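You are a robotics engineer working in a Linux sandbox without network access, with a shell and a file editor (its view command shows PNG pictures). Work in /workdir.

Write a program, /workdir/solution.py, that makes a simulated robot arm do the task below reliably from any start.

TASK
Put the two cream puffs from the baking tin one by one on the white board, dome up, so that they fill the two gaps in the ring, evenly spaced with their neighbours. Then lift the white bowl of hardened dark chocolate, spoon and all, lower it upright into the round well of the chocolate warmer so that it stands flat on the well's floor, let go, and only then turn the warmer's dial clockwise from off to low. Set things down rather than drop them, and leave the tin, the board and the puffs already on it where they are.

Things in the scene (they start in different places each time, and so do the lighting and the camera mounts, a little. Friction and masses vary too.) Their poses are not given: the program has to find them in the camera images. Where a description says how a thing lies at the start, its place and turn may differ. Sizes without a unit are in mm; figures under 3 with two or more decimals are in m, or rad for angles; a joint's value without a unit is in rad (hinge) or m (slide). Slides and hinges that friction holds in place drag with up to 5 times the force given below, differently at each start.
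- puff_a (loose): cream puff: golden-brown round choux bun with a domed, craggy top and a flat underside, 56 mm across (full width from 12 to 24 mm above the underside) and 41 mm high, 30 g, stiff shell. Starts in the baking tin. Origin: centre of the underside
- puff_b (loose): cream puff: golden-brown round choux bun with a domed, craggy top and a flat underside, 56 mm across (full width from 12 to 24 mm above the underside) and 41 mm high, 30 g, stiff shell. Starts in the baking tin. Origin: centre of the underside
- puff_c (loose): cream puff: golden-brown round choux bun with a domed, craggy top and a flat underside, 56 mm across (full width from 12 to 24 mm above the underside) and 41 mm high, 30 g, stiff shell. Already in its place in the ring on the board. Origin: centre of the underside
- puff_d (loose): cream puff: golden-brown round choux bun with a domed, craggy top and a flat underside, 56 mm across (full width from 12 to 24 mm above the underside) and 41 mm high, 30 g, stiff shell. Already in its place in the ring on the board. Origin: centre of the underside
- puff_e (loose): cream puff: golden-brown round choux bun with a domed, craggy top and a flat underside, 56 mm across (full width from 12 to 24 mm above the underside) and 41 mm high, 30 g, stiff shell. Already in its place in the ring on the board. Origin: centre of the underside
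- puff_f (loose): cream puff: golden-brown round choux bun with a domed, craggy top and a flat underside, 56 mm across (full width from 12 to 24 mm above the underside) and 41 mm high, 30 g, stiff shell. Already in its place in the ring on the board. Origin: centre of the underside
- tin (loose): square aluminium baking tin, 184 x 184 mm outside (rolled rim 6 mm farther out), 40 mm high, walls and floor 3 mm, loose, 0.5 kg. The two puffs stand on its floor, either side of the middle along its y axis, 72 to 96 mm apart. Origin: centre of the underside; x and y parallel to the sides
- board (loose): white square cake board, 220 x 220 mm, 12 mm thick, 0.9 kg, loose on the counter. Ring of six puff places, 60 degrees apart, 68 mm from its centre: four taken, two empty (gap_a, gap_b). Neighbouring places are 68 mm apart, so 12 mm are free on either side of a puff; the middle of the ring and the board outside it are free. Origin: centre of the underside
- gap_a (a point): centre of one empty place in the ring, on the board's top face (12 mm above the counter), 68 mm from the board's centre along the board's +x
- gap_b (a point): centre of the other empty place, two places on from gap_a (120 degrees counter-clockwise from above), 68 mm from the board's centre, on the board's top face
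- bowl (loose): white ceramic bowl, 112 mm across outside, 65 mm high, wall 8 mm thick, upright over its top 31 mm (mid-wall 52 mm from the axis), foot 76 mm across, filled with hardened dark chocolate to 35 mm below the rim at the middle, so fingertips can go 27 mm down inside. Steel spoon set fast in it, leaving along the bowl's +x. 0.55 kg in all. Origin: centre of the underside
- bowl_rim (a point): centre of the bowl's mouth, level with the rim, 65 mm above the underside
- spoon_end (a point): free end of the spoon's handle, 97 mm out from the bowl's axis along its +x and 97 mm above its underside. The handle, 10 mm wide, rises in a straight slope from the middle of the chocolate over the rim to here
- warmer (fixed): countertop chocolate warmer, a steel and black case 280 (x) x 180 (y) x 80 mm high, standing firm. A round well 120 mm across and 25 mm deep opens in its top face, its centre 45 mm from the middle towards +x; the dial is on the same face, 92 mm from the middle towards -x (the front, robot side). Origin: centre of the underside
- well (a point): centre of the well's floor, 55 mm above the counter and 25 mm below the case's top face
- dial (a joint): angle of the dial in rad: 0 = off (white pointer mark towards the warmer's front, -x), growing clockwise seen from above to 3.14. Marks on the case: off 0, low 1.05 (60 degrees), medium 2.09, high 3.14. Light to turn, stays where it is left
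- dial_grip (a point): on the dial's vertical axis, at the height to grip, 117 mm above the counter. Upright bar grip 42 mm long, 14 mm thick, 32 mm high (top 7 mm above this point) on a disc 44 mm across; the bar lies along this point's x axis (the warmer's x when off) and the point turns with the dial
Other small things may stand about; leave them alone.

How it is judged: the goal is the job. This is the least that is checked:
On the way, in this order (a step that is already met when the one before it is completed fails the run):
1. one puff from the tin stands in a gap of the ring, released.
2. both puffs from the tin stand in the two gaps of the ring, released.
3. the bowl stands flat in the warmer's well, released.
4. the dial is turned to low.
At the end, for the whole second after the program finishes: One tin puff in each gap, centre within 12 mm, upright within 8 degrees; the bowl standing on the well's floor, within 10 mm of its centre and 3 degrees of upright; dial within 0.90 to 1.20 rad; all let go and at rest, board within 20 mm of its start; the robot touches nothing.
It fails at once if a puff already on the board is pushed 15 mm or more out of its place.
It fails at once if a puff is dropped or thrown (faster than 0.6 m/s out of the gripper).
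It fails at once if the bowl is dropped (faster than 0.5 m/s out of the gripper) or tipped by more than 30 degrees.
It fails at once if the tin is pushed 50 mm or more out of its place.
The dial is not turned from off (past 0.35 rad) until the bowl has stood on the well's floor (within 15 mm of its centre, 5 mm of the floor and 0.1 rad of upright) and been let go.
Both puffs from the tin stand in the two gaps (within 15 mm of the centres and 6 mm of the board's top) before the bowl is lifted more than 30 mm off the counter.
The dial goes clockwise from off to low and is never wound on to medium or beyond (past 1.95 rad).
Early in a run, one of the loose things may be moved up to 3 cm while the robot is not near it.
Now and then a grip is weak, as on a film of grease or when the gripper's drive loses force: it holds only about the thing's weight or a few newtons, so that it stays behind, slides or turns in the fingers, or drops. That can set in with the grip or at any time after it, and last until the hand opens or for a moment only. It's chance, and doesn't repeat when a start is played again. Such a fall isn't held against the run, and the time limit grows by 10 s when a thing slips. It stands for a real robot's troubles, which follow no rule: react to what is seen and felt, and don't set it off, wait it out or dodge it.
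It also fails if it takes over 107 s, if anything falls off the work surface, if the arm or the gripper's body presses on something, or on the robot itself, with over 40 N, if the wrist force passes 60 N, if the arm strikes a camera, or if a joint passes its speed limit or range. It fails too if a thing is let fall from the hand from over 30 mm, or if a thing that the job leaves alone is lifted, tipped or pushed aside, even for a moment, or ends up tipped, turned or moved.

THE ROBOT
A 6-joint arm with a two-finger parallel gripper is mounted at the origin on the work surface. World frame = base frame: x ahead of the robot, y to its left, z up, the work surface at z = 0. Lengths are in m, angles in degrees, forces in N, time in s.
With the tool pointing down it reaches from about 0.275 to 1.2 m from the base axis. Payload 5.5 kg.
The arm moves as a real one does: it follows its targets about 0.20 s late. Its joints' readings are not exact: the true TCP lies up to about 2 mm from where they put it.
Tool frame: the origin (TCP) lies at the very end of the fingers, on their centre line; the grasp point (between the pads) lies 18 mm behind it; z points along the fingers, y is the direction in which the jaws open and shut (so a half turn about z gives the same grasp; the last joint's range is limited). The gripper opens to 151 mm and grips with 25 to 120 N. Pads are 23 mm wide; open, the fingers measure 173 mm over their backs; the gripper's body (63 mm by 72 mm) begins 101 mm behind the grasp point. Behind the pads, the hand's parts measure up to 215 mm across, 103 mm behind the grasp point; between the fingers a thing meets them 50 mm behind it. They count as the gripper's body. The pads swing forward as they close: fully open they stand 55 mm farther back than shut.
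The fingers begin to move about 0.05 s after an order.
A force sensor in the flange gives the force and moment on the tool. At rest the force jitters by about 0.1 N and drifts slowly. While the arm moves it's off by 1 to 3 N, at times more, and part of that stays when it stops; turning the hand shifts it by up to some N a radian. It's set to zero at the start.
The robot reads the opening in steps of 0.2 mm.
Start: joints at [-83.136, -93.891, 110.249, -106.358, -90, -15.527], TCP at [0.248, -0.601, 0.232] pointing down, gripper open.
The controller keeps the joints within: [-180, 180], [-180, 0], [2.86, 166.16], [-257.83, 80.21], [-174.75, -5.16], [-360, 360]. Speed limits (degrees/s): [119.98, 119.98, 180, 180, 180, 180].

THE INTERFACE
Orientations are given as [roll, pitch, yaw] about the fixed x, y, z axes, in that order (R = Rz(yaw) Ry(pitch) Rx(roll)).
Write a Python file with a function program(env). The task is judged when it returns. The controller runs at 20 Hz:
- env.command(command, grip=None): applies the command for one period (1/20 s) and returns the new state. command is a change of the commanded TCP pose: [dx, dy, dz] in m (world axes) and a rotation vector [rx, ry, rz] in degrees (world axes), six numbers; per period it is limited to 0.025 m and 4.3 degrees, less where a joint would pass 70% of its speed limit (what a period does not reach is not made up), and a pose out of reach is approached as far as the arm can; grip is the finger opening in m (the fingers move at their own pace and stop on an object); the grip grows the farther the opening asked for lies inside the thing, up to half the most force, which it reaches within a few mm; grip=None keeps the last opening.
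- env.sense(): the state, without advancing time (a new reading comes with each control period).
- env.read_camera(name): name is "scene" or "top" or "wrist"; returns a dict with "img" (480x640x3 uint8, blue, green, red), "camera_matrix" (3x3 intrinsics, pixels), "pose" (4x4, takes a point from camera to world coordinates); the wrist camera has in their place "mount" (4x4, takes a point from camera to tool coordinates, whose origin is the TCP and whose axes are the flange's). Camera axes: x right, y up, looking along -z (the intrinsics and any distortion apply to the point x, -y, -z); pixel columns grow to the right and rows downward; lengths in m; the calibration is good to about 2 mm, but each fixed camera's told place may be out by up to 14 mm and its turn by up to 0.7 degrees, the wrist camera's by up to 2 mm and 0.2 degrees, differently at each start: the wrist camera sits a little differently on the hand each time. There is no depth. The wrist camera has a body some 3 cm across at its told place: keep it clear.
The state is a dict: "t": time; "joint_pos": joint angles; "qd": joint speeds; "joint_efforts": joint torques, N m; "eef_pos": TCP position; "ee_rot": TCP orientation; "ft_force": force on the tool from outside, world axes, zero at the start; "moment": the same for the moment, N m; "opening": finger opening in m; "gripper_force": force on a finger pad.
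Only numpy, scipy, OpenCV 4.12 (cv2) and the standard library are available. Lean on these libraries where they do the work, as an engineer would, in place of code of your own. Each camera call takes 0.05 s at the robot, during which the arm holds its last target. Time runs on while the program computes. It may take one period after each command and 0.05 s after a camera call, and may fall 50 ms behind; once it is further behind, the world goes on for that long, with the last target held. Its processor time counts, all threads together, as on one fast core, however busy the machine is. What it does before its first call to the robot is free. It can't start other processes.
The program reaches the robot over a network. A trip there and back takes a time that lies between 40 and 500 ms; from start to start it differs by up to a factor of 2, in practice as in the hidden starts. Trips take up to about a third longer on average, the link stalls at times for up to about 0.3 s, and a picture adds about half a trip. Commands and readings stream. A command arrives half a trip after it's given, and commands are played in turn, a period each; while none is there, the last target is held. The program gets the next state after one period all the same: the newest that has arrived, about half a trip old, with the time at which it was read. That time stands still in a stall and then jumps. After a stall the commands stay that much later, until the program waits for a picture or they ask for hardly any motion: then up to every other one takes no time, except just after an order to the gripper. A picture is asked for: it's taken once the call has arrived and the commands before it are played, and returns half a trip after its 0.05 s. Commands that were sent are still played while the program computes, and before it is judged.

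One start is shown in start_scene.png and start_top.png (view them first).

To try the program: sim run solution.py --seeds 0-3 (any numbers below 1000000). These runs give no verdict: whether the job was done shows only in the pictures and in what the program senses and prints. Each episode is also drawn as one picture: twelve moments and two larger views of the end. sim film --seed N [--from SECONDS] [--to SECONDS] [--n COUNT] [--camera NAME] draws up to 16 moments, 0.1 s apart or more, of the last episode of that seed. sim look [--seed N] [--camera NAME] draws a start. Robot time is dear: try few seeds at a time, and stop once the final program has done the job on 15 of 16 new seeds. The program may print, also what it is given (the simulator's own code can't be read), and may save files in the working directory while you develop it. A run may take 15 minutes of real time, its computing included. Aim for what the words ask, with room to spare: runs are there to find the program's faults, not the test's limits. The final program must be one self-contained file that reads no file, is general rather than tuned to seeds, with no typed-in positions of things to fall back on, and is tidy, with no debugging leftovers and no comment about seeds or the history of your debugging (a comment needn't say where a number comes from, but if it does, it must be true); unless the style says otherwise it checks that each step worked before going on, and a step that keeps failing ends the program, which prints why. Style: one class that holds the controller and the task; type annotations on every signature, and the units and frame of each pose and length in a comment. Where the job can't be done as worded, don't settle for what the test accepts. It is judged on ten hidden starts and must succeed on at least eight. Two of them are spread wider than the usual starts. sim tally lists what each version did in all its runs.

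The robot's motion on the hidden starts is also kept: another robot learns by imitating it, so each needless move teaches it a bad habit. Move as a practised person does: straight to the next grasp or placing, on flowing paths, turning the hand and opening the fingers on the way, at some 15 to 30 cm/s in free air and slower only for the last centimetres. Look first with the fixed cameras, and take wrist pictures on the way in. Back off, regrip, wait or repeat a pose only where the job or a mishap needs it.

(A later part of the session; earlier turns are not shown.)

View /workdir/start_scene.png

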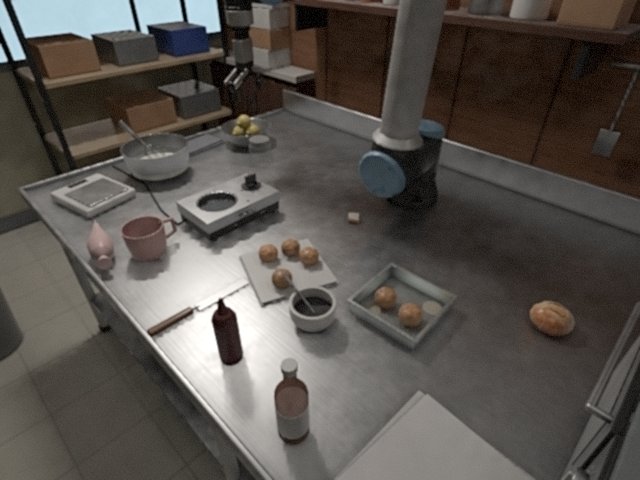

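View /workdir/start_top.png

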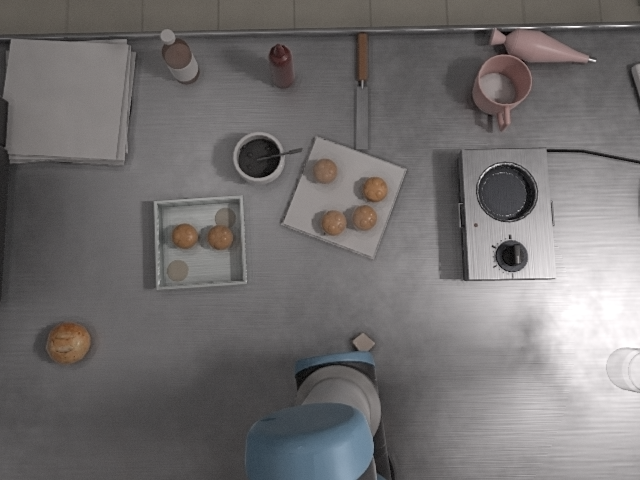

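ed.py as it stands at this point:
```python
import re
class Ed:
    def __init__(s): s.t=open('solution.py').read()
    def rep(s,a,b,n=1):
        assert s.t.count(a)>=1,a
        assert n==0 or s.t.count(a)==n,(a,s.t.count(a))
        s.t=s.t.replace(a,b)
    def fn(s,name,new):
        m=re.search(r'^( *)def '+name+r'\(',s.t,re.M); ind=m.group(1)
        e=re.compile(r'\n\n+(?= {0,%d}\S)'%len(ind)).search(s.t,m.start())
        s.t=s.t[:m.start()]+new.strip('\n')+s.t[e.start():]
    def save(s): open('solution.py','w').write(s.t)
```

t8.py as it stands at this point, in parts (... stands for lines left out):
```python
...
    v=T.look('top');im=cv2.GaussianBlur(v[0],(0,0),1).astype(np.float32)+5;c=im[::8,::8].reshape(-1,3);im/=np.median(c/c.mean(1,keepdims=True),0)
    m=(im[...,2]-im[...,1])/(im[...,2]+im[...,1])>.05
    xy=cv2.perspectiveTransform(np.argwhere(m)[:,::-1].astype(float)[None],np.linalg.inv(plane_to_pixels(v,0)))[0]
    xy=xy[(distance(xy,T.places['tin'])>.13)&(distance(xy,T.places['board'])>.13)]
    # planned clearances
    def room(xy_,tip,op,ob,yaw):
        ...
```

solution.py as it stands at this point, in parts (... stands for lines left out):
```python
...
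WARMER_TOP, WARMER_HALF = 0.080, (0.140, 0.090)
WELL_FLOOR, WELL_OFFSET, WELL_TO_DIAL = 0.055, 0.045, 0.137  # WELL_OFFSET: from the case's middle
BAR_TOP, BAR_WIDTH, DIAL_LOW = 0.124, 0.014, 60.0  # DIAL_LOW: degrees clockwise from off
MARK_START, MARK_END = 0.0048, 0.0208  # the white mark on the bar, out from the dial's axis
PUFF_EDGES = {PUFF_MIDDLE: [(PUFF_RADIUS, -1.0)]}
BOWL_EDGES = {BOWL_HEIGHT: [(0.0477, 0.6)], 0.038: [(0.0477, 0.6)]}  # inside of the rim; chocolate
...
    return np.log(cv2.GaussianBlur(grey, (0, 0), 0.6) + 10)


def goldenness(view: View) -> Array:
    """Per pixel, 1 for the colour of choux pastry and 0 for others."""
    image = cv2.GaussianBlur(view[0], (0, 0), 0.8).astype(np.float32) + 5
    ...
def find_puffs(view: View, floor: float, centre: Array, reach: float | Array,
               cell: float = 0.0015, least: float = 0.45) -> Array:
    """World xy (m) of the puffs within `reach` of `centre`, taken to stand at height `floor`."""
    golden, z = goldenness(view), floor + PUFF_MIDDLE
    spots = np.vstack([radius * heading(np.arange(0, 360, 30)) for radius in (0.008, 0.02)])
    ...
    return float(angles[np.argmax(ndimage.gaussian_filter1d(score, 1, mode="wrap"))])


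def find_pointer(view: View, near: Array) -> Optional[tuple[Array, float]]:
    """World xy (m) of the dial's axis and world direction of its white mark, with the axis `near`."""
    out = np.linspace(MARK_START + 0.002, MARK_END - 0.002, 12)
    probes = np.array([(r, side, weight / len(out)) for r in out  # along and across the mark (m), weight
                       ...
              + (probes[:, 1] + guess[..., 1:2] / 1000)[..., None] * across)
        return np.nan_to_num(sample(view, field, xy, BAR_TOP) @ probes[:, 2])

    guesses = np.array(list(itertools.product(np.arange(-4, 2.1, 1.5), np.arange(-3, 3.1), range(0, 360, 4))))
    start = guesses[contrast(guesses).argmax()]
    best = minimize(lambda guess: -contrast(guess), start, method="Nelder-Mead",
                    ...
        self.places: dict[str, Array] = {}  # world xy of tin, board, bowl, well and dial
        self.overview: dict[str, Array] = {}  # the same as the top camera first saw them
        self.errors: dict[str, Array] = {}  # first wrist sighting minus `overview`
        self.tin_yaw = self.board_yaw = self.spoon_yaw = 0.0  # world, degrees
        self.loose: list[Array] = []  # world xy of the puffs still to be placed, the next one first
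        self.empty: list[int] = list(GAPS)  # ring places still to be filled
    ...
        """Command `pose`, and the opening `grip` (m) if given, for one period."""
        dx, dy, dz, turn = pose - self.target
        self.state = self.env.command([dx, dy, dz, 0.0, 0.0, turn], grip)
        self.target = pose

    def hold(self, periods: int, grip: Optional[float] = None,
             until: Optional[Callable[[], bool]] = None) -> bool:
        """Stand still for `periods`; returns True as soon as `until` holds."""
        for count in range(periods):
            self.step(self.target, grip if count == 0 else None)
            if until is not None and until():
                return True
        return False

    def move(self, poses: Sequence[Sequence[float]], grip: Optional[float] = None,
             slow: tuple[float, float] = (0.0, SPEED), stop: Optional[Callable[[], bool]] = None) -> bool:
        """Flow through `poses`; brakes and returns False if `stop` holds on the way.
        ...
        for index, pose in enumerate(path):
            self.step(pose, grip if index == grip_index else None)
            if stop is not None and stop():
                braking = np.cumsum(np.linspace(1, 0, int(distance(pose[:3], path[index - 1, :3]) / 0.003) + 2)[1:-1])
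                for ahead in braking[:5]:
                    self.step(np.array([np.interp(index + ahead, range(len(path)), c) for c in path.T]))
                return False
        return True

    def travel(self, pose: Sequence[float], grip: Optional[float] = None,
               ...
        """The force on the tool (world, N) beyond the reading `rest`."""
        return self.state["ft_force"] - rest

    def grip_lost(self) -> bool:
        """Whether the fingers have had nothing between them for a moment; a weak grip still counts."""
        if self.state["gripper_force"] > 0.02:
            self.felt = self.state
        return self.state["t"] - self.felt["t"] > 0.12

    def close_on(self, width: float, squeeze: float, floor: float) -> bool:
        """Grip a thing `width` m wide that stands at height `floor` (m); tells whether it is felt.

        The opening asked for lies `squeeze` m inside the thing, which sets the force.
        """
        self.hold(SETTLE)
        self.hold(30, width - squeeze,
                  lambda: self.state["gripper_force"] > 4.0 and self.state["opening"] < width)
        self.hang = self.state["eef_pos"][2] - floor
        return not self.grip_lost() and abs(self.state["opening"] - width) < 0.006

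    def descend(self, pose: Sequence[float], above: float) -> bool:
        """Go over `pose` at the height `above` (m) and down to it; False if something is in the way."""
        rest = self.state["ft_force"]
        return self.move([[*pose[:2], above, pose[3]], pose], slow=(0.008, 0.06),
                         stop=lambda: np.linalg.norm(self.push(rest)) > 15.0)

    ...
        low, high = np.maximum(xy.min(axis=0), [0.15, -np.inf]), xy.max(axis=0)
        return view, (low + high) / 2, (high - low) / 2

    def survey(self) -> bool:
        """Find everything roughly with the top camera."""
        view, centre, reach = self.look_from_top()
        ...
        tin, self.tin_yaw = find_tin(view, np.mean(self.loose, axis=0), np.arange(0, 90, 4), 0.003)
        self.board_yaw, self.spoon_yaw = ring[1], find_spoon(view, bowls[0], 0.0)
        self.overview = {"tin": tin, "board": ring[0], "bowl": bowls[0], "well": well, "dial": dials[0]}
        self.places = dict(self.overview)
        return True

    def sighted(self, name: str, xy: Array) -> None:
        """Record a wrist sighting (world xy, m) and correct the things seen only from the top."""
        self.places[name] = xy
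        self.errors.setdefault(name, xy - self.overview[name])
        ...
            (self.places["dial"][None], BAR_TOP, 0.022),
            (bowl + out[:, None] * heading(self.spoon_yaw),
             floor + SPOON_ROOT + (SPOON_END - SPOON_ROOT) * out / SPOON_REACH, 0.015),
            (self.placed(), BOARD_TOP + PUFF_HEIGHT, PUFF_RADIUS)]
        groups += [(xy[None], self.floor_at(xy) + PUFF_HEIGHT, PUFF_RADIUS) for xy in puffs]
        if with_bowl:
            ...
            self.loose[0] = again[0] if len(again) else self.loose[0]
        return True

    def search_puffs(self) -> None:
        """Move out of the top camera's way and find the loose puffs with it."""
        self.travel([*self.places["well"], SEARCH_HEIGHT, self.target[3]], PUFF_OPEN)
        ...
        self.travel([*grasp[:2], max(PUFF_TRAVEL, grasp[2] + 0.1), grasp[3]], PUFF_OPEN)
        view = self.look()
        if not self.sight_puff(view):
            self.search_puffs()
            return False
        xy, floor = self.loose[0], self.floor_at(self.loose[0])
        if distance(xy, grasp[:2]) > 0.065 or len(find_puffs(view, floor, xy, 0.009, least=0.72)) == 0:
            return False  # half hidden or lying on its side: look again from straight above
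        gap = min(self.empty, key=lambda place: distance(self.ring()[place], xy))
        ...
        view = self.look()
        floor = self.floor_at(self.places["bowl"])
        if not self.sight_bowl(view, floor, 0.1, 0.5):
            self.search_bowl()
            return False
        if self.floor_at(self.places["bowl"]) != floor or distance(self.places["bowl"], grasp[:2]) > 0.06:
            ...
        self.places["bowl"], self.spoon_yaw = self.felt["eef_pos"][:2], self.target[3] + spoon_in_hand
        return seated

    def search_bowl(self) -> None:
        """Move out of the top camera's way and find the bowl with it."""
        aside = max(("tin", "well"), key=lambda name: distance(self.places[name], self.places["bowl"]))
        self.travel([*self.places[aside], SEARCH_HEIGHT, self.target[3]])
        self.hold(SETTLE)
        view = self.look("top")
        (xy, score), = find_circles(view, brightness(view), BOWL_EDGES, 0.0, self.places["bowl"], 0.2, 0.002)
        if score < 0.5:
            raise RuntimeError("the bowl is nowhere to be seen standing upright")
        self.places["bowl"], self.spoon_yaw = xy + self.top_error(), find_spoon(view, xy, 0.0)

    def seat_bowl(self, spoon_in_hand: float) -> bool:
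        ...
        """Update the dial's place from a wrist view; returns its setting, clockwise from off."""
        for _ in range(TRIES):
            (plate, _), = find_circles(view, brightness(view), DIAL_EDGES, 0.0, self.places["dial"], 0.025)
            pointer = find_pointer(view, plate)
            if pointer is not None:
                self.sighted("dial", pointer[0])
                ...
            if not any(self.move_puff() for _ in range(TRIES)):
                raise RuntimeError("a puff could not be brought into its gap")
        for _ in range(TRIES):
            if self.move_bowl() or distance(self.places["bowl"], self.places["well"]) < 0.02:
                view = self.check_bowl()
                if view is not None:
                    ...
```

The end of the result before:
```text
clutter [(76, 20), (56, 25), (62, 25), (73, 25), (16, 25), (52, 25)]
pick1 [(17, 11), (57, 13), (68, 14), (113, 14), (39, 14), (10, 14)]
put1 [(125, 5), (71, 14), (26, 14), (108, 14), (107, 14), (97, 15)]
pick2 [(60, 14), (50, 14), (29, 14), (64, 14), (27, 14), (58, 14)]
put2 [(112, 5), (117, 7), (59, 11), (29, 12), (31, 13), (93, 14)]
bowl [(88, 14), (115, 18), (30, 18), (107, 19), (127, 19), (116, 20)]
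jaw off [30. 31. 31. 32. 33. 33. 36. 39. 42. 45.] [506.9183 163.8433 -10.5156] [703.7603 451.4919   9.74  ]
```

```bash
cd /workdir; sed -i "s/xy=xy\[(distance(xy,T.places\['tin'\])>.13)/xy=xy[(distance(xy,T.places['bowl'])>.085)\&(distance(xy,T.places['tin'])>.13)/" t8.py; python3 t8.py | head -1; python3 -c "
import cv2,numpy as np
I=[cv2.resize(cv2.imread(f'tops/top_{i}.png')[0:340,130:600],None,fx=1.35,fy=1.35) for i in (125,112,117)]
cv2.imwrite('m.png',np.hstack(I))"
```

View /workdir/m.png

```text
clutter [(56, 136), (88, 150), (25, 158), (110, 164), (81, 166), (11, 169)]
```

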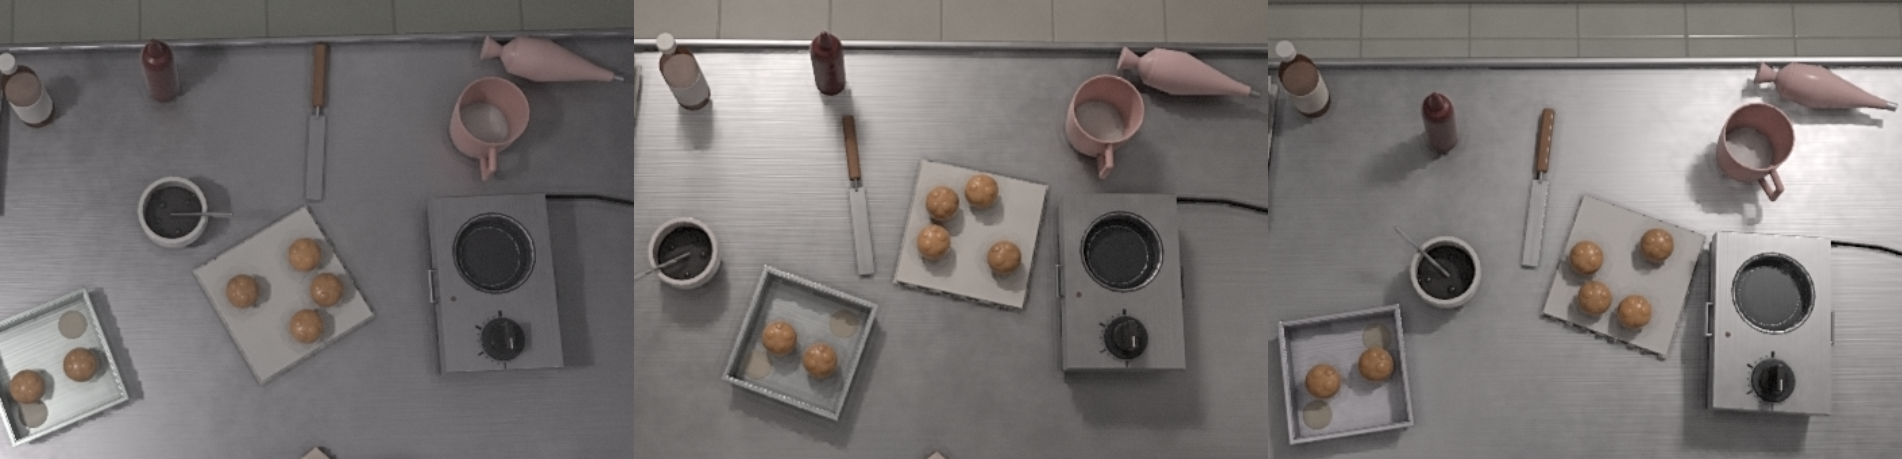

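```bash
cd /workdir; python3 - <<'E'
from ed import Ed
e=Ed()
e.fn('goldenness','''
def colours(view: View) -> Sequence[Array]:
    """Blue, green and red per pixel, with the light's colour cast taken out."""
    image = cv2.GaussianBlur(view[0], (0, 0), 0.8).astype(np.float32) + 5
    coarse = image[::8, ::8].reshape(-1, 3)
    return cv2.split(image / np.median(coarse / coarse.mean(axis=1, keepdims=True), axis=0))


def goldenness(view: View) -> Array:
    """Per pixel, 1 for the colour of choux pastry and 0 for others."""
    blue, green, red = colours(view)
    hue = (green - blue) / np.maximum(red - blue, 1)
    return np.clip(((red - blue) / (red + blue) - 0.09) / 0.1, 0, 1) * ((hue > 0.22) & (hue < 0.68))
''')
e.rep("def find_pointer(view: View, near: Array) -> Optional[tuple[Array, float]]:\n    \"\"\"World xy (m) of the dial's axis and world direction of its white mark, with the axis `near`.\"\"\"",
'''def find_clutter(view: View, centre: Array, reach: float) -> Array:
    """World xy (m) of the spots of counter within `reach` of `centre` that coloured things cover."""
    _, green, red = colours(view)
    cell = 0.005
    coloured = np.uint8(flatten(view, (red - green) / (red + green), 0.0, centre, reach, cell) > 0.05)
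    coloured = cv2.morphologyEx(coloured, cv2.MORPH_OPEN, np.ones((2, 2)))
    return centre - reach + np.argwhere(coloured)[:, ::-1] * cell


def find_pointer(view: View, near: Array, off: float) -> Optional[tuple[Array, float]]:
    """World xy (m) of the dial's axis, which is `near`, and world direction of its white mark.

    `off` is the world direction of the mark when the dial is off.
    """''')
e.rep("    guesses = np.array(list(itertools.product(np.arange(-4, 2.1, 1.5), np.arange(-3, 3.1), range(0, 360, 4))))",
"    directions = off - np.arange(-12, 120, 3)\n    guesses = np.array(list(itertools.product(np.arange(-4, 2.1, 1.5), np.arange(-3, 3.1), directions)))")
e.rep("find_pointer(view, plate)",'find_pointer(view, plate, self.warmer_yaw() + 180)')
e.rep('''        self.target = pose

''','''        self.target = pose
        if self.state["gripper_force"] > CONTACT:
            self.felt = self.state

''')
e.fn('grip_lost','''
    def grip_lost(self) -> bool:
        """Whether the fingers have had nothing between them for a moment; a weak grip is not lost."""
        return self.state["gripper_force"] <= CONTACT and self.state["t"] - self.felt["t"] > 0.12
''')
e.fn('close_on','''
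    def close_on(self, width: float, squeeze: float, floor: float) -> bool:
        """Grip a thing `width` m wide that stands at height `floor` (m); tells whether it is held firmly.

        The opening asked for lies `squeeze` m inside the thing, which sets the force.
        """
        def firm(slack: float) -> bool:
            return self.state["gripper_force"] > FIRM_GRIP and self.state["opening"] < width + slack

        self.step(self.target + [0, 0, 0.0008, 0])  # makes room for the pads, which swing down
        self.hold(SETTLE - 1)
        self.hold(30, width - squeeze, lambda: firm(0.0005))
        self.hang = self.state["eef_pos"][2] - floor
        return firm(0.006)
''')
e.rep("ROOM = ","CONTACT, FIRM_GRIP = 0.02, 4.0  # N on a pad\nROOM = ")
e.rep('''                braking = np.cumsum(np.linspace(1, 0, int(distance(pose[:3], path[index - 1, :3]) / 0.003) + 2)[1:-1])
                for ahead in braking[:5]:
                    self.step(np.array([np.interp(index + ahead, range(len(path)), c) for c in path.T]))
''','''                periods = int(distance(pose[:3], path[max(index - 1, 0), :3]) / 0.003)
                for ahead in np.cumsum(np.linspace(1, 0, periods + 2)[1:-1]):
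                    self.step(np.array([np.interp(index + ahead, range(len(path)), axis) for axis in path.T]))
''')
e.rep('''        self.places = dict(self.overview)
''','''        self.places = dict(self.overview)
        self.clutter = find_clutter(view, bowls[0], 0.17)
        for name, radius in (("bowl", 0.085), ("tin", 0.13), ("board", 0.13)):
            self.clutter = self.clutter[distance(self.clutter, self.places[name]) > radius]
''')
e.rep("        self.tin_yaw = self.board_yaw",'''        self.clutter: Array = np.zeros((0, 2))  # world xy, by the top camera, of other things near the bowl
        self.tin_yaw = self.board_yaw''')
e.rep('''            (self.placed(), BOARD_TOP''','''            (self.clutter + self.top_error(), CLUTTER_HEIGHT, 0.003),
            (self.placed(), BOARD_TOP''')
e.rep("MARK_START, MARK_END =","CLUTTER_HEIGHT = 0.2  # taken for things that are no part of the job\nMARK_START, MARK_END =")
e.fn('search_puffs','''
    def search_puff(self) -> None:
        """Find the next loose puff anew with the top camera."""
        self.stand_aside(self.loose[0])
        view, centre, reach = self.look_from_top()
        known = np.vstack([self.placed(), *self.loose[1:]])
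        free = [xy for xy in find_puffs(view, BOARD_TOP, centre, reach, 0.002, 0.7) + self.top_error()
                if distance(known, xy).min() > 0.025]
        if not free:
            raise RuntimeError("a puff is nowhere to be seen")
        self.loose[0] = min(free, key=lambda xy: distance(xy, self.loose[0]))
''')
e.rep("self.search_puffs()","self.search_puff()")
e.rep("    def survey(",'''    def stand_aside(self, xy: Array) -> None:
        """Move the arm out of the top camera's line of sight to world `xy` (m)."""
        aside = max(self.places["tin"], self.places["well"], key=lambda place: distance(place, xy))
        self.travel([*aside, SEARCH_HEIGHT, self.target[3]])

    def survey(''')
e.fn('search_bowl','''
    def search_bowl(self) -> None:
        """Find the bowl anew with the top camera."""
        self.stand_aside(self.places["bowl"])
        view = self.look("top")
        (xy, score), = find_circles(view, brightness(view), BOWL_EDGES, 0.0, self.places["bowl"], 0.2, 0.002)
        if score < 0.5:
            raise RuntimeError("the bowl is nowhere to be seen standing upright")
        self.places["bowl"], self.spoon_yaw = xy + self.top_error(), find_spoon(view, xy, 0.0)
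''')
e.rep("least=0.72","least=0.8")
e.rep('''            return False
        self.spoon_yaw = find_spoon(view, self.places["bowl"], floor)
''','''            return False  # not where it was thought to stand: look again from straight above
        if distance(self.places["bowl"], self.places["well"]) < BOWL_TOLERANCE / 2:
            return True
        self.spoon_yaw = find_spoon(view, self.places["bowl"], floor)
''')
e.rep('''if self.move_bowl() or distance(self.places["bowl"], self.places["well"]) < 0.02:''','if self.move_bowl():')
e.save()
E
sed -i 's/search_puffs/search_puff/' shim.py; awk 'length>115{print FILENAME": "FNR": "length}' solution.py; cat solution.py
```

```text
solution.py: 231: 117
"""Complete a ring of cream puffs, stand a bowl in a chocolate warmer and turn the warmer to low.

Unless a comment says otherwise, lengths are in m, angles in degrees, forces in N, and places are
in the world frame (robot base, z up, counter at z = 0). The tool always points straight down, so
a *pose* is [x, y, z, yaw] of the TCP; yaw is the heading of the tool's x axis, the side on which
the wrist camera sits, and the jaws move across it. A *view* is a picture with the 3x4 matrix that
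takes world points to its pixels.
"""
import itertools
from typing import Any, Callable, Optional, Sequence

import cv2
import numpy as np
from scipy import ndimage
from scipy.optimize import minimize
from scipy.spatial.distance import cdist
from scipy.spatial.transform import Rotation

Array = np.ndarray
View = tuple[Array, Array]
# Circular edges about one upright axis: {height in m: [(radius in m, weight)]}; a positive weight
# stands for an edge that is brighter outside.
Edges = dict[float, list[tuple[float, float]]]

# Things: sizes in m, heights above each thing's own underside.
PUFF_RADIUS, PUFF_HEIGHT, PUFF_MIDDLE = 0.028, 0.041, 0.019
TIN_FLOOR, TIN_HEIGHT, TIN_INSIDE, TIN_OUTSIDE = 0.003, 0.040, 0.089, 0.097  # last two: half widths
BOARD_TOP, BOARD_HALF, RING_RADIUS = 0.012, 0.110, 0.068
GAPS, TAKEN = (0, 2), (1, 3, 4, 5)  # ring places, in steps of 60 degrees from the board's +x
BOWL_RADIUS, BOWL_HEIGHT = 0.056, 0.065
SPOON_ROOT, SPOON_END, SPOON_REACH = 0.030, 0.097, 0.097  # heights of its ends; reach from the axis
WARMER_TOP, WARMER_HALF = 0.080, (0.140, 0.090)
WELL_FLOOR, WELL_OFFSET, WELL_TO_DIAL = 0.055, 0.045, 0.137  # WELL_OFFSET: from the case's middle
BAR_TOP, BAR_WIDTH, DIAL_LOW = 0.124, 0.014, 60.0  # DIAL_LOW: degrees clockwise from off
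CLUTTER_HEIGHT = 0.2  # taken for things that are no part of the job
MARK_START, MARK_END = 0.0048, 0.0208  # the white mark on the bar, out from the dial's axis
PUFF_EDGES = {PUFF_MIDDLE: [(PUFF_RADIUS, -1.0)]}
BOWL_EDGES = {BOWL_HEIGHT: [(0.0477, 0.6)], 0.038: [(0.0477, 0.6)]}  # inside of the rim; chocolate
WELL_EDGES = {WARMER_TOP: [(0.0605, 0.35), (0.063, -0.3), (0.065, 0.6)]}  # the bead round the well
WELL_OUTLINE = {WARMER_TOP: [(0.063, 1.0)]}  # the same from afar, where the bead is not resolved
DIAL_EDGES = {WARMER_TOP: [(0.034, 1.0)]}  # the dark plate under the dial

# Hand. Outline of one finger in m: (outward from the pad's face, up from the tip, half width).
FINGER_OUTLINE = ((0.0, 0.0, 0.0115), (0.011, 0.0, 0.0115), (0.012, 0.020, 0.0115),
                  (0.019, 0.038, 0.016), (0.027, 0.058, 0.021), (0.032, 0.066, 0.021))
FINGER_LINK = 0.080  # m, length of the links on which the pads swing
YAW_RANGE = (-200.0, 20.0)  # offers every jaw direction without winding up the wrist

# Grasps: fingertip heights above the thing's underside, and openings, in m.
PUFF_TIP, PUFF_OPEN, PUFF_CLEAR = 0.009, 0.074, 0.067
BOWL_TIP, BOWL_OPEN = 0.038, 0.134
DIAL_TIP, DIAL_OPEN = 0.102, 0.052  # DIAL_TIP is above the counter
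PUFF_SQUEEZE, BOWL_SQUEEZE, BAR_SQUEEZE = 0.0014, 0.003, 0.001  # opening asked for, inside the thing
CONTACT, FIRM_GRIP = 0.02, 4.0  # N on a pad
ROOM = 0.016  # clearance beside the fingers that counts as ample
PUFF_TOLERANCE, BOWL_TOLERANCE, DIAL_TOLERANCE = 0.005, 0.008, 5.0  # m, m, degrees

# Motion.
PERIOD = 0.05  # s
SPEED, TURN_RATE, ACCELERATION = 0.30, 80.0, 0.8  # m/s, degrees/s, m/s^2
STIFFNESS = 12000.0  # N/m, of the arm and fingers against a side push
SETTLE = 4  # periods by which the arm trails its target
PUFF_TRAVEL, DIAL_LOOK, SEARCH_HEIGHT = 0.120, 0.175, 0.200  # TCP heights in m
BOWL_LIFT = 0.110  # m, height of the carried bowl's underside
TRIES = 6


def heading(angle: float | Array) -> Array:
    """Unit vector(s) in the xy plane at `angle` degrees from +x."""
    return np.stack([np.cos(np.radians(angle)), np.sin(np.radians(angle))], axis=-1)


def bearing(vector: Array) -> float:
    """Direction in degrees of an xy vector."""
    return float(np.degrees(np.arctan2(vector[1], vector[0])))


def wrap(angle: float | Array, period: float = 360.0) -> float | Array:
    """The equivalent of `angle` (degrees) nearest to zero."""
    return (angle + period / 2) % period - period / 2


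def turned(points: Array, angle: float) -> Array:
    """xy points turned counter-clockwise about the origin by `angle` degrees."""
    return np.asarray(points) @ np.array([heading(angle), heading(angle + 90)])


def distance(a: Array, b: Array) -> float | Array:
    """Distance(s) in m between points."""
    return np.linalg.norm(np.asarray(a) - b, axis=-1)


def rectangle(half_x: float, half_y: float, count: int = 24) -> Array:
    """xy points (m) along the sides of a rectangle about the origin, `count` to a side."""
    corners = np.array([[1, 1], [-1, 1], [-1, -1], [1, -1], [1, 1]]) * [half_x, half_y]
    return np.vstack([np.linspace(a, b, count, endpoint=False) for a, b in itertools.pairwise(corners)])


def pad_setback(opening: float) -> float:
    """How far (m) the fingertips stand behind the TCP at a finger opening (m)."""
    return FINGER_LINK - float(np.sqrt(FINGER_LINK ** 2 - (opening / 2) ** 2))


def plan_path(poses: Array, slow_length: float, slow_speed: float, blend: float = 0.055) -> Array:
    """One pose per period through `poses`, from rest to rest, with corners rounded by `blend` m.

    The last `slow_length` m are taken at `slow_speed` m/s at most.
    """
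    scale = np.array([1, 1, 1, SPEED / TURN_RATE])  # yaw counts as the way that takes equally long
    knots = poses * scale
    knots = knots[np.r_[True, distance(knots[1:], knots[:-1]) > 1e-5]]
    if len(knots) < 2:
        return poses[-1:]
    line, u = [knots[:1]], np.linspace(0, 1, 25)[:, None]
    for before, corner, after in zip(knots, knots[1:], knots[2:]):
        a, b = (corner + (end - corner) * min(0.49, blend / distance(end, corner))
                for end in (before, after))
        line.append((1 - u) ** 2 * a + 2 * u * (1 - u) * corner + u ** 2 * b)
    line = np.vstack(line + [knots[-1:]])
    way = np.r_[0, np.cumsum(distance(line[1:], line[:-1]))]
    s, step = np.linspace(0, way[-1], int(way[-1] / 0.001) + 5, retstep=True)
    points = np.column_stack([np.interp(s, way, column) for column in line.T])
    bend = np.linalg.norm(np.gradient(np.gradient(points, step, axis=0), step, axis=0), axis=1)
    squared = np.minimum(SPEED ** 2, 1.5 * ACCELERATION / (ndimage.uniform_filter1d(bend, 7) + 1e-9))
    slow = s > s[-1] - slow_length
    squared[slow] = np.minimum(squared[slow], slow_speed ** 2)
    squared[[0, -1]] = 0
    ramp = 2 * ACCELERATION * s
    squared = np.minimum(np.minimum.accumulate(squared - ramp) + ramp,
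                         np.minimum.accumulate((squared + ramp)[::-1])[::-1] - ramp)
    speed = np.sqrt(np.maximum(squared, 0))
    times = np.r_[0, np.cumsum(2 * step / (speed[1:] + speed[:-1]))]
    ticks = np.linspace(0, times[-1], int(times[-1] / PERIOD) + 2)[1:]
    return np.column_stack([np.interp(ticks, times, column) for column in points.T]) / scale


def plane_to_pixels(view: View, z: float) -> Array:
    """Homography from world xy (m) on the level plane at height `z` (m) to pixels."""
    return view[1] @ np.array([[1, 0, 0], [0, 1, 0], [0, 0, z], [0, 0, 1.0]])


def sample(view: View, field: Array, xy: Array, z: float | Array) -> Array:
    """Values of the per-pixel `field` at world points (m); NaN outside the picture."""
    z = np.broadcast_to(z, xy.shape[:-1])[..., None]
    h = np.concatenate([xy, z, np.ones_like(z)], axis=-1) @ view[1].T
    return ndimage.map_coordinates(field, [h[..., 1] / h[..., 2], h[..., 0] / h[..., 2]],
                                   order=1, cval=np.nan)


def brightness(view: View) -> Array:
    """Log brightness per pixel, in which contrast does not depend on the lighting."""
    grey = cv2.cvtColor(view[0], cv2.COLOR_BGR2GRAY).astype(np.float32)
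    return np.log(cv2.GaussianBlur(grey, (0, 0), 0.6) + 10)


def colours(view: View) -> Sequence[Array]:
    """Blue, green and red per pixel, with the light's colour cast taken out."""
    image = cv2.GaussianBlur(view[0], (0, 0), 0.8).astype(np.float32) + 5
    coarse = image[::8, ::8].reshape(-1, 3)
    return cv2.split(image / np.median(coarse / coarse.mean(axis=1, keepdims=True), axis=0))


def goldenness(view: View) -> Array:
    """Per pixel, 1 for the colour of choux pastry and 0 for others."""
    blue, green, red = colours(view)
    hue = (green - blue) / np.maximum(red - blue, 1)
    return np.clip(((red - blue) / (red + blue) - 0.09) / 0.1, 0, 1) * ((hue > 0.22) & (hue < 0.68))


def flatten(view: View, field: Array, z: float, centre: Array, reach: float | Array, cell: float) -> Array:
    """`field` on the plane at height `z`, in cells of `cell` from `centre` - `reach` on (world, m)."""
    origin = centre - reach
    size = (np.ones(2) * 2 * reach / cell).astype(int) + 1
    grid = np.array([[cell, 0, origin[0]], [0, cell, origin[1]], [0, 0, 1]])
    return cv2.warpPerspective(field, plane_to_pixels(view, z) @ grid, tuple(size.tolist()),
                               flags=cv2.INTER_LINEAR | cv2.WARP_INVERSE_MAP, borderValue=np.nan)


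def edge_map(view: View, field: Array, z: float, centre: Array, reach: float | Array, cell: float) -> Array:
    """Like `flatten`, but each cell holds the xy direction of the edge there, of length up to 1."""
    flat = cv2.GaussianBlur(flatten(view, field, z, centre, reach, cell), (5, 5), 0.8)
    slope = np.nan_to_num(np.dstack([cv2.Sobel(flat, -1, 1, 0), cv2.Sobel(flat, -1, 0, 1)]) / 8)
    return slope / np.sqrt((slope ** 2).sum(axis=2, keepdims=True) + 0.04 ** 2)


def find_circles(view: View, field: Array, edges: Edges, floor: float, centre: Array,
                 reach: float | Array, cell: float = 0.001, count: int = 1) -> list[tuple[Array, float]]:
    """The best places within `reach` of `centre` for a round thing standing at height `floor` (world, m).

    Each comes as (xy in m, score), the score being about the share of its edges that was seen.
    """
    half = int(max(radius for circles in edges.values() for radius, _ in circles) / cell) + 3
    offsets = np.dstack(np.mgrid[-half:half + 1, -half:half + 1][::-1])
    spans = np.linalg.norm(offsets, axis=2, keepdims=True) + 1e-9
    scores = 0
    for height, circles in edges.items():
        slope = edge_map(view, field, floor + height, centre, reach + half * cell, cell)
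        bands = [(np.exp(-0.5 * ((spans - radius / cell) / 0.8) ** 2), weight) for radius, weight in circles]
        template = sum(band * weight / band.sum() for band, weight in bands) * offsets / spans
        scores = scores + cv2.matchTemplate(slope, template.astype(np.float32), cv2.TM_CCORR)
    found = []
    for _ in range(count):
        _, best, _, (col, row) = cv2.minMaxLoc(scores)
        top, left = max(row - 2, 0), max(col - 2, 0)
        peak = np.maximum(scores[top:row + 3, left:col + 3] - 0.7 * best, 1e-9)
        index = np.array(ndimage.center_of_mass(peak))[::-1] + [left, top]
        found.append((centre - reach + index * cell, best))
        cv2.circle(scores, (col, row), half, 0, -1)
    return found


def find_puffs(view: View, floor: float, centre: Array, reach: float | Array,
               cell: float = 0.0015, least: float = 0.45) -> Array:
    """World xy (m) of the puffs within `reach` of `centre`, taken to stand at height `floor`."""
    golden, z = goldenness(view), floor + PUFF_MIDDLE
    spots = np.vstack([radius * heading(np.arange(0, 360, 30)) for radius in (0.008, 0.02)])
    found = [xy for xy, score in find_circles(view, golden, PUFF_EDGES, floor, centre, reach, cell, 8)
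             if score > least and np.nan_to_num(sample(view, golden, xy + spots, z)).mean() > 0.5]
    return np.array(found).reshape(-1, 2)


def find_tin(view: View, centre: Array, yaws: Array, cell: float = 0.002) -> tuple[Array, float]:
    """World xy (m) and yaw of the tin's bright rim, near `centre` and turned by one of `yaws`."""
    reach, half = 0.07, int(np.sqrt(2) * TIN_OUTSIDE / cell)
    slope = edge_map(view, brightness(view), TIN_HEIGHT, centre, reach + half * cell, cell)
    offsets = np.dstack(np.mgrid[-half:half + 1, -half:half + 1][::-1]) * cell
    results = []
    for yaw in yaws:
        local = turned(offsets, -yaw)
        spans = np.maximum(np.abs(local[..., :1]), np.abs(local[..., 1:]))
        inner, outer = (np.maximum(1 - np.abs(spans - edge) / (1.2 * cell), 0) for edge in (TIN_INSIDE, TIN_OUTSIDE))
        template = (inner - outer) * turned(np.sign(local) * (np.abs(local) == spans), yaw)
        _, score, _, index = cv2.minMaxLoc(cv2.matchTemplate(slope, template.astype(np.float32), cv2.TM_CCORR))
        results.append((score, centre - reach + np.array(index) * cell, float(yaw)))
    return max(results, key=lambda result: result[0])[1:]


def find_spoon(view: View, bowl: Array, floor: float) -> float:
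    """World direction of the spoon of a bowl standing at xy `bowl` and height `floor` (m)."""
    angles, out = np.arange(0.0, 360.0, 1.5), np.linspace(0.012, SPOON_REACH - 0.003, 42)
    z = floor + SPOON_ROOT + (SPOON_END - SPOON_ROOT) * out / SPOON_REACH
    line = bowl + heading(angles)[:, None] * out[:, None]
    aside = heading(angles + 90)[:, None] * np.where(out < 0.068, 0.005, 0.008)[:, None]
    field = brightness(view)
    middle, left, right = (sample(view, field, line + k * aside, z) for k in (0, 1, -1))
    ridge = np.maximum(middle - np.maximum(left, right), np.minimum(left, right) - middle)
    score = np.clip(np.nan_to_num(ridge), 0, 0.15).mean(axis=1)
    return float(angles[np.argmax(ndimage.gaussian_filter1d(score, 1, mode="wrap"))])


def find_clutter(view: View, centre: Array, reach: float) -> Array:
    """World xy (m) of the spots of counter within `reach` of `centre` that coloured things cover."""
    _, green, red = colours(view)
    cell = 0.005
    coloured = np.uint8(flatten(view, (red - green) / (red + green), 0.0, centre, reach, cell) > 0.05)
    coloured = cv2.morphologyEx(coloured, cv2.MORPH_OPEN, np.ones((2, 2)))
    return centre - reach + np.argwhere(coloured)[:, ::-1] * cell


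def find_pointer(view: View, near: Array, off: float) -> Optional[tuple[Array, float]]:
    """World xy (m) of the dial's axis, which is `near`, and world direction of its white mark.

    `off` is the world direction of the mark when the dial is off.
    """
    out = np.linspace(MARK_START + 0.002, MARK_END - 0.002, 12)
    probes = np.array([(r, side, weight / len(out)) for r in out  # along and across the mark (m), weight
                       for side, weight in ((-0.002, -0.5), (-0.0005, 0.5), (0.0005, 0.5), (0.002, -0.5))]
                      + [(MARK_START - 0.0007, 0, -0.3), (MARK_START + 0.0007, 0, 0.3)])
    field = brightness(view)

    def contrast(guess: Array) -> Array:
        """For guesses [mm along the mark, mm across it, direction] of the axis relative to `near`."""
        along, across = heading(guess[..., 2:]), heading(guess[..., 2:] + 90)
< truncated lines 275-594 >
...np.vstack([np.column_stack(np.broadcast_arrays(*xy.T, top, radius)) for xy, top, radius in groups])

    def choose_yaw(self, xy: Array, tip: float, openings: tuple[float, float], obstacles: Array,
                   prefer: Optional[float] = None, weight: float = 0.0) -> tuple[float, float]:
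        """The yaw, and its cost, that best trades room for the fingers against turning the hand.

        The fingertips are to stand at world `xy` and height `tip` (m) at the first of `openings` (m),
        having come down at the second. Being off the jaw direction `prefer` costs `weight` per degree.
        """
        points = np.array([(x * half, side * (opening / 2 + out),
                            tip + up + pad_setback(opening) - pad_setback(openings[0]))
                           for opening in openings for out, up, half in FINGER_OUTLINE
                           for x in (-1, 0, 1) for side in (-1, 1)])  # x, y along the hand; world z
        near = obstacles[(distance(obstacles[:, :2], xy) - obstacles[:, 3] < openings[1] / 2 + 0.06)
                         & (obstacles[:, 2] > tip - 0.004)]
        yaws = self.target[3] + np.arange(-90.0, 90.0, 3.0)
        room = np.full(len(yaws), ROOM)
        for index, yaw in enumerate(yaws if len(near) else ()):
            beside = cdist(xy + turned(points[:, :2], yaw), near[:, :2]) - near[:, 3]
            room[index] = min(ROOM, np.maximum(beside, 2 * (points[:, 2:] - near[:, 2])).min())
        yaws += 180.0 * (yaws < YAW_RANGE[0]) - 180.0 * (yaws > YAW_RANGE[1])
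        cost = np.abs(yaws - self.target[3]) + 2000 * (ROOM - room) * (1 + (ROOM - room) / 0.003)
        if prefer is not None:
            cost += weight * np.abs(wrap(yaws - prefer, 180.0))
        return float(yaws[cost.argmin()]), float(cost.min())

    def next_gap(self, yaw: float) -> int:
        """The empty ring place whose radial jaw direction needs the least turn from `yaw`."""
        return min(self.empty, key=lambda gap: abs(wrap(self.board_yaw + 60 * gap + 90 - yaw, 180.0)))

    def puff_grasp(self) -> Array:
        """The pose for gripping the next loose puff."""
        xy = self.loose[0]
        tip = self.floor_at(xy) + PUFF_TIP
        onward = self.board_yaw + 60 * self.next_gap(self.target[3]) + 90
        yaw, _ = self.choose_yaw(xy, tip, (2 * PUFF_RADIUS, PUFF_OPEN), self.obstacles(self.loose[1:], True),
                                 onward, 0.8)
        return np.array([*xy, tip - pad_setback(2 * PUFF_RADIUS), yaw])

    def gap_pose(self, gap: int) -> Array:
        """The pose at which a gripped puff stands in the ring place `gap`."""
        xy, tip = self.ring()[gap], BOARD_TOP + PUFF_TIP
        yaw, _ = self.choose_yaw(xy, tip, (2 * PUFF_RADIUS, PUFF_CLEAR), self.obstacles(self.loose[1:], True))
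        return np.array([*xy, BOARD_TOP + self.hang, yaw])

    def bowl_grasp(self) -> Array:
        """The pose for gripping the bowl from outside, with the jaws about square to the spoon."""
        xy = self.places["bowl"]
        tip = self.floor_at(xy) + BOWL_TIP
        yaw, _ = self.choose_yaw(xy, tip, (2 * BOWL_RADIUS, BOWL_OPEN), self.obstacles([], False),
                                 self.spoon_yaw, 1.3)
        return np.array([*xy, tip - pad_setback(2 * BOWL_RADIUS), yaw])

    # Puffs

    def sight_puff(self, view: View) -> bool:
        """Update the next loose puff, and what stands round it, from a wrist view."""
        floor = self.floor_at(self.loose[0])
        if floor == TIN_FLOOR or not self.errors:
            tin, self.tin_yaw = find_tin(view, self.places["tin"], self.tin_yaw + np.arange(-12, 13, 3))
            if not self.errors:
                self.loose = [xy + tin - self.places["tin"] for xy in self.loose]
            self.sighted("tin", tin)
        self.sight_bowl(view, 0.0, 0.045, 0.35)
        puffs = find_puffs(view, floor, self.loose[0], 0.18)
        if floor != TIN_FLOOR:
            self.sight_board(find_puffs(view, BOARD_TOP, self.places["board"], 0.14))
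        free = [xy for xy in puffs if distance(self.placed(), xy).min() > 0.025]
        if len(self.loose) > 1 and free:
            free.sort(key=lambda xy: distance(xy, self.loose[1]))
            if distance(free[0], self.loose[1]) < min(0.04, distance(free[0], self.loose[0])):
                self.loose[1] = free.pop(0)
        if not free:
            return False
        self.loose[0] = min(free, key=lambda xy: distance(xy, self.loose[0]))
        if self.floor_at(self.loose[0]) != floor:
            again = find_puffs(view, self.floor_at(self.loose[0]), self.loose[0], 0.03)
            self.loose[0] = again[0] if len(again) else self.loose[0]
        return True

    def search_puff(self) -> None:
        """Find the next loose puff anew with the top camera."""
        self.stand_aside(self.loose[0])
        view, centre, reach = self.look_from_top()
        known = np.vstack([self.placed(), *self.loose[1:]])
        free = [xy for xy in find_puffs(view, BOARD_TOP, centre, reach, 0.002, 0.7) + self.top_error()
                if distance(known, xy).min() > 0.025]
        if not free:
            raise RuntimeError("a puff is nowhere to be seen")
        self.loose[0] = min(free, key=lambda xy: distance(xy, self.loose[0]))

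    def move_puff(self) -> bool:
        """Bring the next loose puff to a gap; False if something went wrong on the way."""
        grasp = self.puff_grasp()
        self.travel([*grasp[:2], max(PUFF_TRAVEL, grasp[2] + 0.1), grasp[3]], PUFF_OPEN)
        view = self.look()
        if not self.sight_puff(view):
            self.search_puff()
            return False
        xy, floor = self.loose[0], self.floor_at(self.loose[0])
        if distance(xy, grasp[:2]) > 0.065 or len(find_puffs(view, floor, xy, 0.009, least=0.8)) == 0:
            return False  # half hidden or lying on its side: look again from straight above
        gap = min(self.empty, key=lambda place: distance(self.ring()[place], xy))
        if distance(self.ring()[gap], xy) > PUFF_TOLERANCE:
            grasp = self.puff_grasp()
            if not (self.descend(grasp, grasp[2] + 0.07) and self.close_on(2 * PUFF_RADIUS, PUFF_SQUEEZE, floor)):
                self.let_go(PUFF_OPEN)
                return False
            gap = self.next_gap(grasp[3])
            if not self.place_puff(gap):
                self.loose[0] = self.felt["eef_pos"][:2]
                return False
        self.empty.remove(gap)
        self.loose.pop(0)
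        return True

    def place_puff(self, gap: int) -> bool:
        """Carry the gripped puff to the ring place `gap`; True if it was felt to stand there squarely."""
        pose = self.gap_pose(gap)
        for back, height in ((0.0, PUFF_TRAVEL), (0.05, SEARCH_HEIGHT)):
            if not self.travel([*(pose[:2] - back * heading(pose[3])), height, pose[3]], stop=self.grip_lost):
                return False
            view = self.look()
            if self.grip_lost():
                return False
            tcp = self.state["eef_pos"]
            held = find_puffs(view, tcp[2] - self.hang, tcp[:2], 0.02)
            shifted = len(held) == 0 or distance(held[0], tcp[:2]) > 0.006
            if not shifted:
                view = self.centre_on_jaws(view, held[0])
            if self.sight_board(find_puffs(view, BOARD_TOP, self.places["board"], 0.14)):
                break
        else:
            raise RuntimeError("the ring of puffs cannot be found from above the board")
        pose = self.gap_pose(gap)
        touch = self.set_down(pose, pose[2] + 0.07, 0.016 if shifted else 0.004, 0.004)
        self.let_go(PUFF_CLEAR)
        return touch is not None and abs(touch - pose[2]) < 0.003 and not shifted

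    # Bowl

    def move_bowl(self) -> bool:
        """Bring the bowl into the well; False if something went wrong on the way."""
        grasp = self.bowl_grasp()
        self.travel([*grasp[:2], grasp[2] + BOWL_LIFT, grasp[3]], BOWL_OPEN)
        view = self.look()
        floor = self.floor_at(self.places["bowl"])
        if not self.sight_bowl(view, floor, 0.1, 0.5):
            self.search_bowl()
            return False
        if self.floor_at(self.places["bowl"]) != floor or distance(self.places["bowl"], grasp[:2]) > 0.06:
            return False  # not where it was thought to stand: look again from straight above
        if distance(self.places["bowl"], self.places["well"]) < BOWL_TOLERANCE / 2:
            return True
        self.spoon_yaw = find_spoon(view, self.places["bowl"], floor)
        grasp = self.bowl_grasp()
        if not (self.descend(grasp, grasp[2] + 0.075) and self.close_on(2 * BOWL_RADIUS, BOWL_SQUEEZE, floor)):
            self.let_go(BOWL_OPEN)
            return False
        spoon_in_hand = self.spoon_yaw - grasp[3]
        seated = self.seat_bowl(spoon_in_hand)
        self.let_go(BOWL_OPEN)
        self.places["bowl"], self.spoon_yaw = self.felt["eef_pos"][:2], self.target[3] + spoon_in_hand
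        return seated

    def search_bowl(self) -> None:
        """Find the bowl anew with the top camera."""
        self.stand_aside(self.places["bowl"])
        view = self.look("top")
        (xy, score), = find_circles(view, brightness(view), BOWL_EDGES, 0.0, self.places["bowl"], 0.2, 0.002)
        if score < 0.5:
            raise RuntimeError("the bowl is nowhere to be seen standing upright")
        self.places["bowl"], self.spoon_yaw = xy + self.top_error(), find_spoon(view, xy, 0.0)

    def seat_bowl(self, spoon_in_hand: float) -> bool:
        """Carry the gripped bowl, its spoon `spoon_in_hand` degrees from the hand's yaw, into the well."""
        # The camera leads the way, to see the well past the bowl, and the spoon keeps off the dial.
        yaw = self.warmer_yaw() + next(turn for turn in range(-50, -180, -2)
                                       if abs(wrap(turn + spoon_in_hand)) < 125)
        height = max(BOWL_LIFT + self.hang, self.target[2] + 0.045)
        for back in (0.05, 0.085, 0.065):
            if not self.travel([*(self.places["well"] - back * heading(yaw)), height, yaw], stop=self.grip_lost):
                return False
            view = self.look()
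            if self.grip_lost():
                return False
            tcp, field = self.state["eef_pos"], brightness(view)
            fits = {sag: find_circles(view, field, BOWL_EDGES, tcp[2] - self.hang - sag, tcp[:2], 0.015)[0]
                    for sag in np.r_[0:0.006:0.001, 0.006:0.025:0.002]}  # sag: m slid down in the fingers
            sag = max(fits, key=lambda option: fits[option][1])
            sag = sag if sag > 0.0025 else 0.0
            if fits[sag][1] > 0.4:
                view = self.centre_on_jaws(view, fits[sag][0])
            (well, score), = find_circles(view, field, WELL_EDGES, 0.0, self.places["well"], 0.035)
            if score < 0.2:
                continue
            self.sighted("well", well)
            ahead = (fits[sag][0] - tcp[:2]) @ heading(yaw)  # m by which the bowl leads the TCP
            short = sag + 0.003 if sag else 0.0  # m: a bowl that has slid is felt down the last bit
            pose = np.array([*(well - ahead * heading(yaw)), WELL_FLOOR + self.hang + short, yaw])
            touch = self.set_down(pose, height - 0.008, 0.007, short + 0.006)
            if touch is None or touch < pose[2] + 0.01:
                return touch is not None
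        raise RuntimeError("the bowl does not find its way into the well")

    # Dial

    def dial_grasp(self, angle: float) -> Array:
        """The pose for gripping the dial's bar when it is `angle` degrees clockwise from off."""
        along = self.warmer_yaw() - angle
        return np.array([*self.places["dial"], DIAL_TIP, self.target[3] + wrap(along - self.target[3], 180.0)])

    def read_dial(self, view: View) -> float:
        """Update the dial's place from a wrist view; returns its setting, clockwise from off."""
        for _ in range(TRIES):
            (plate, _), = find_circles(view, brightness(view), DIAL_EDGES, 0.0, self.places["dial"], 0.025)
            pointer = find_pointer(view, plate, self.warmer_yaw() + 180)
            if pointer is not None:
                self.sighted("dial", pointer[0])
                return float(wrap(self.warmer_yaw() + 180 - pointer[1]))
            self.move([[*plate, self.target[2] + 0.015, self.target[3]]])
            view = self.look()
        raise RuntimeError("the dial's pointer cannot be found from above it")

    def check_bowl(self) -> Optional[View]:
        """Look on the way to the dial; returns the view if the bowl stands in the well."""
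        along = self.warmer_yaw()
        self.travel([*(self.places["dial"] + 0.025 * heading(along)), DIAL_LOOK, along], DIAL_OPEN)
        view = self.look()
        seen = self.sight_bowl(view, WELL_FLOOR, 0.03, 0.25)
        return view if seen and distance(self.places["bowl"], self.places["well"]) < BOWL_TOLERANCE else None

    def turn_dial(self, view: View) -> None:
        """Turn the dial, which `view` shows, to low."""
        angle = self.read_dial(view)
        for _ in range(TRIES):
            grasp = self.dial_grasp(angle)
            rest = self.state["ft_force"]
            if self.descend(grasp, BAR_TOP + 0.02) and self.close_on(BAR_WIDTH, BAR_SQUEEZE, WARMER_TOP):
                give = np.clip(self.push(rest)[:2] / STIFFNESS, -0.002, 0.002)  # yield to a side push
                self.move([grasp + [*give, 0, angle - DIAL_LOW]], slow=(0.01, 0.08),
                          stop=lambda: np.linalg.norm(self.push(rest)) > 40.0)
                self.hold(SETTLE + 1)
            self.let_go(DIAL_OPEN)
            self.move([[*self.target[:2], DIAL_LOOK - 0.015, self.target[3]]])
            angle = self.read_dial(self.look())
            if abs(angle - DIAL_LOW) < DIAL_TOLERANCE:
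                return
        raise RuntimeError(f"the dial stays at {angle:.0f} degrees")

    # Task

    def run(self) -> None:
        """Do the whole job; raises RuntimeError if a step keeps failing."""
        if not any(self.survey() for _ in range(TRIES)):
            raise RuntimeError("the top camera does not show the puffs, the bowl and the warmer")
        while self.empty:
            if not any(self.move_puff() for _ in range(TRIES)):
                raise RuntimeError("a puff could not be brought into its gap")
        for _ in range(TRIES):
            if self.move_bowl():
                view = self.check_bowl()
                if view is not None:
                    self.turn_dial(view)
                    return
        raise RuntimeError("the bowl could not be stood in the well")


def program(env: Any) -> None:
    """Entry point."""
    cv2.setNumThreads(1)
    try:
        PuffsAndChocolate(env).run()
        print("Done: the ring is complete, the bowl is in the warmer and the dial is on low.")
    except RuntimeError as reason:
        print(f"Stopped: {reason}.")
```

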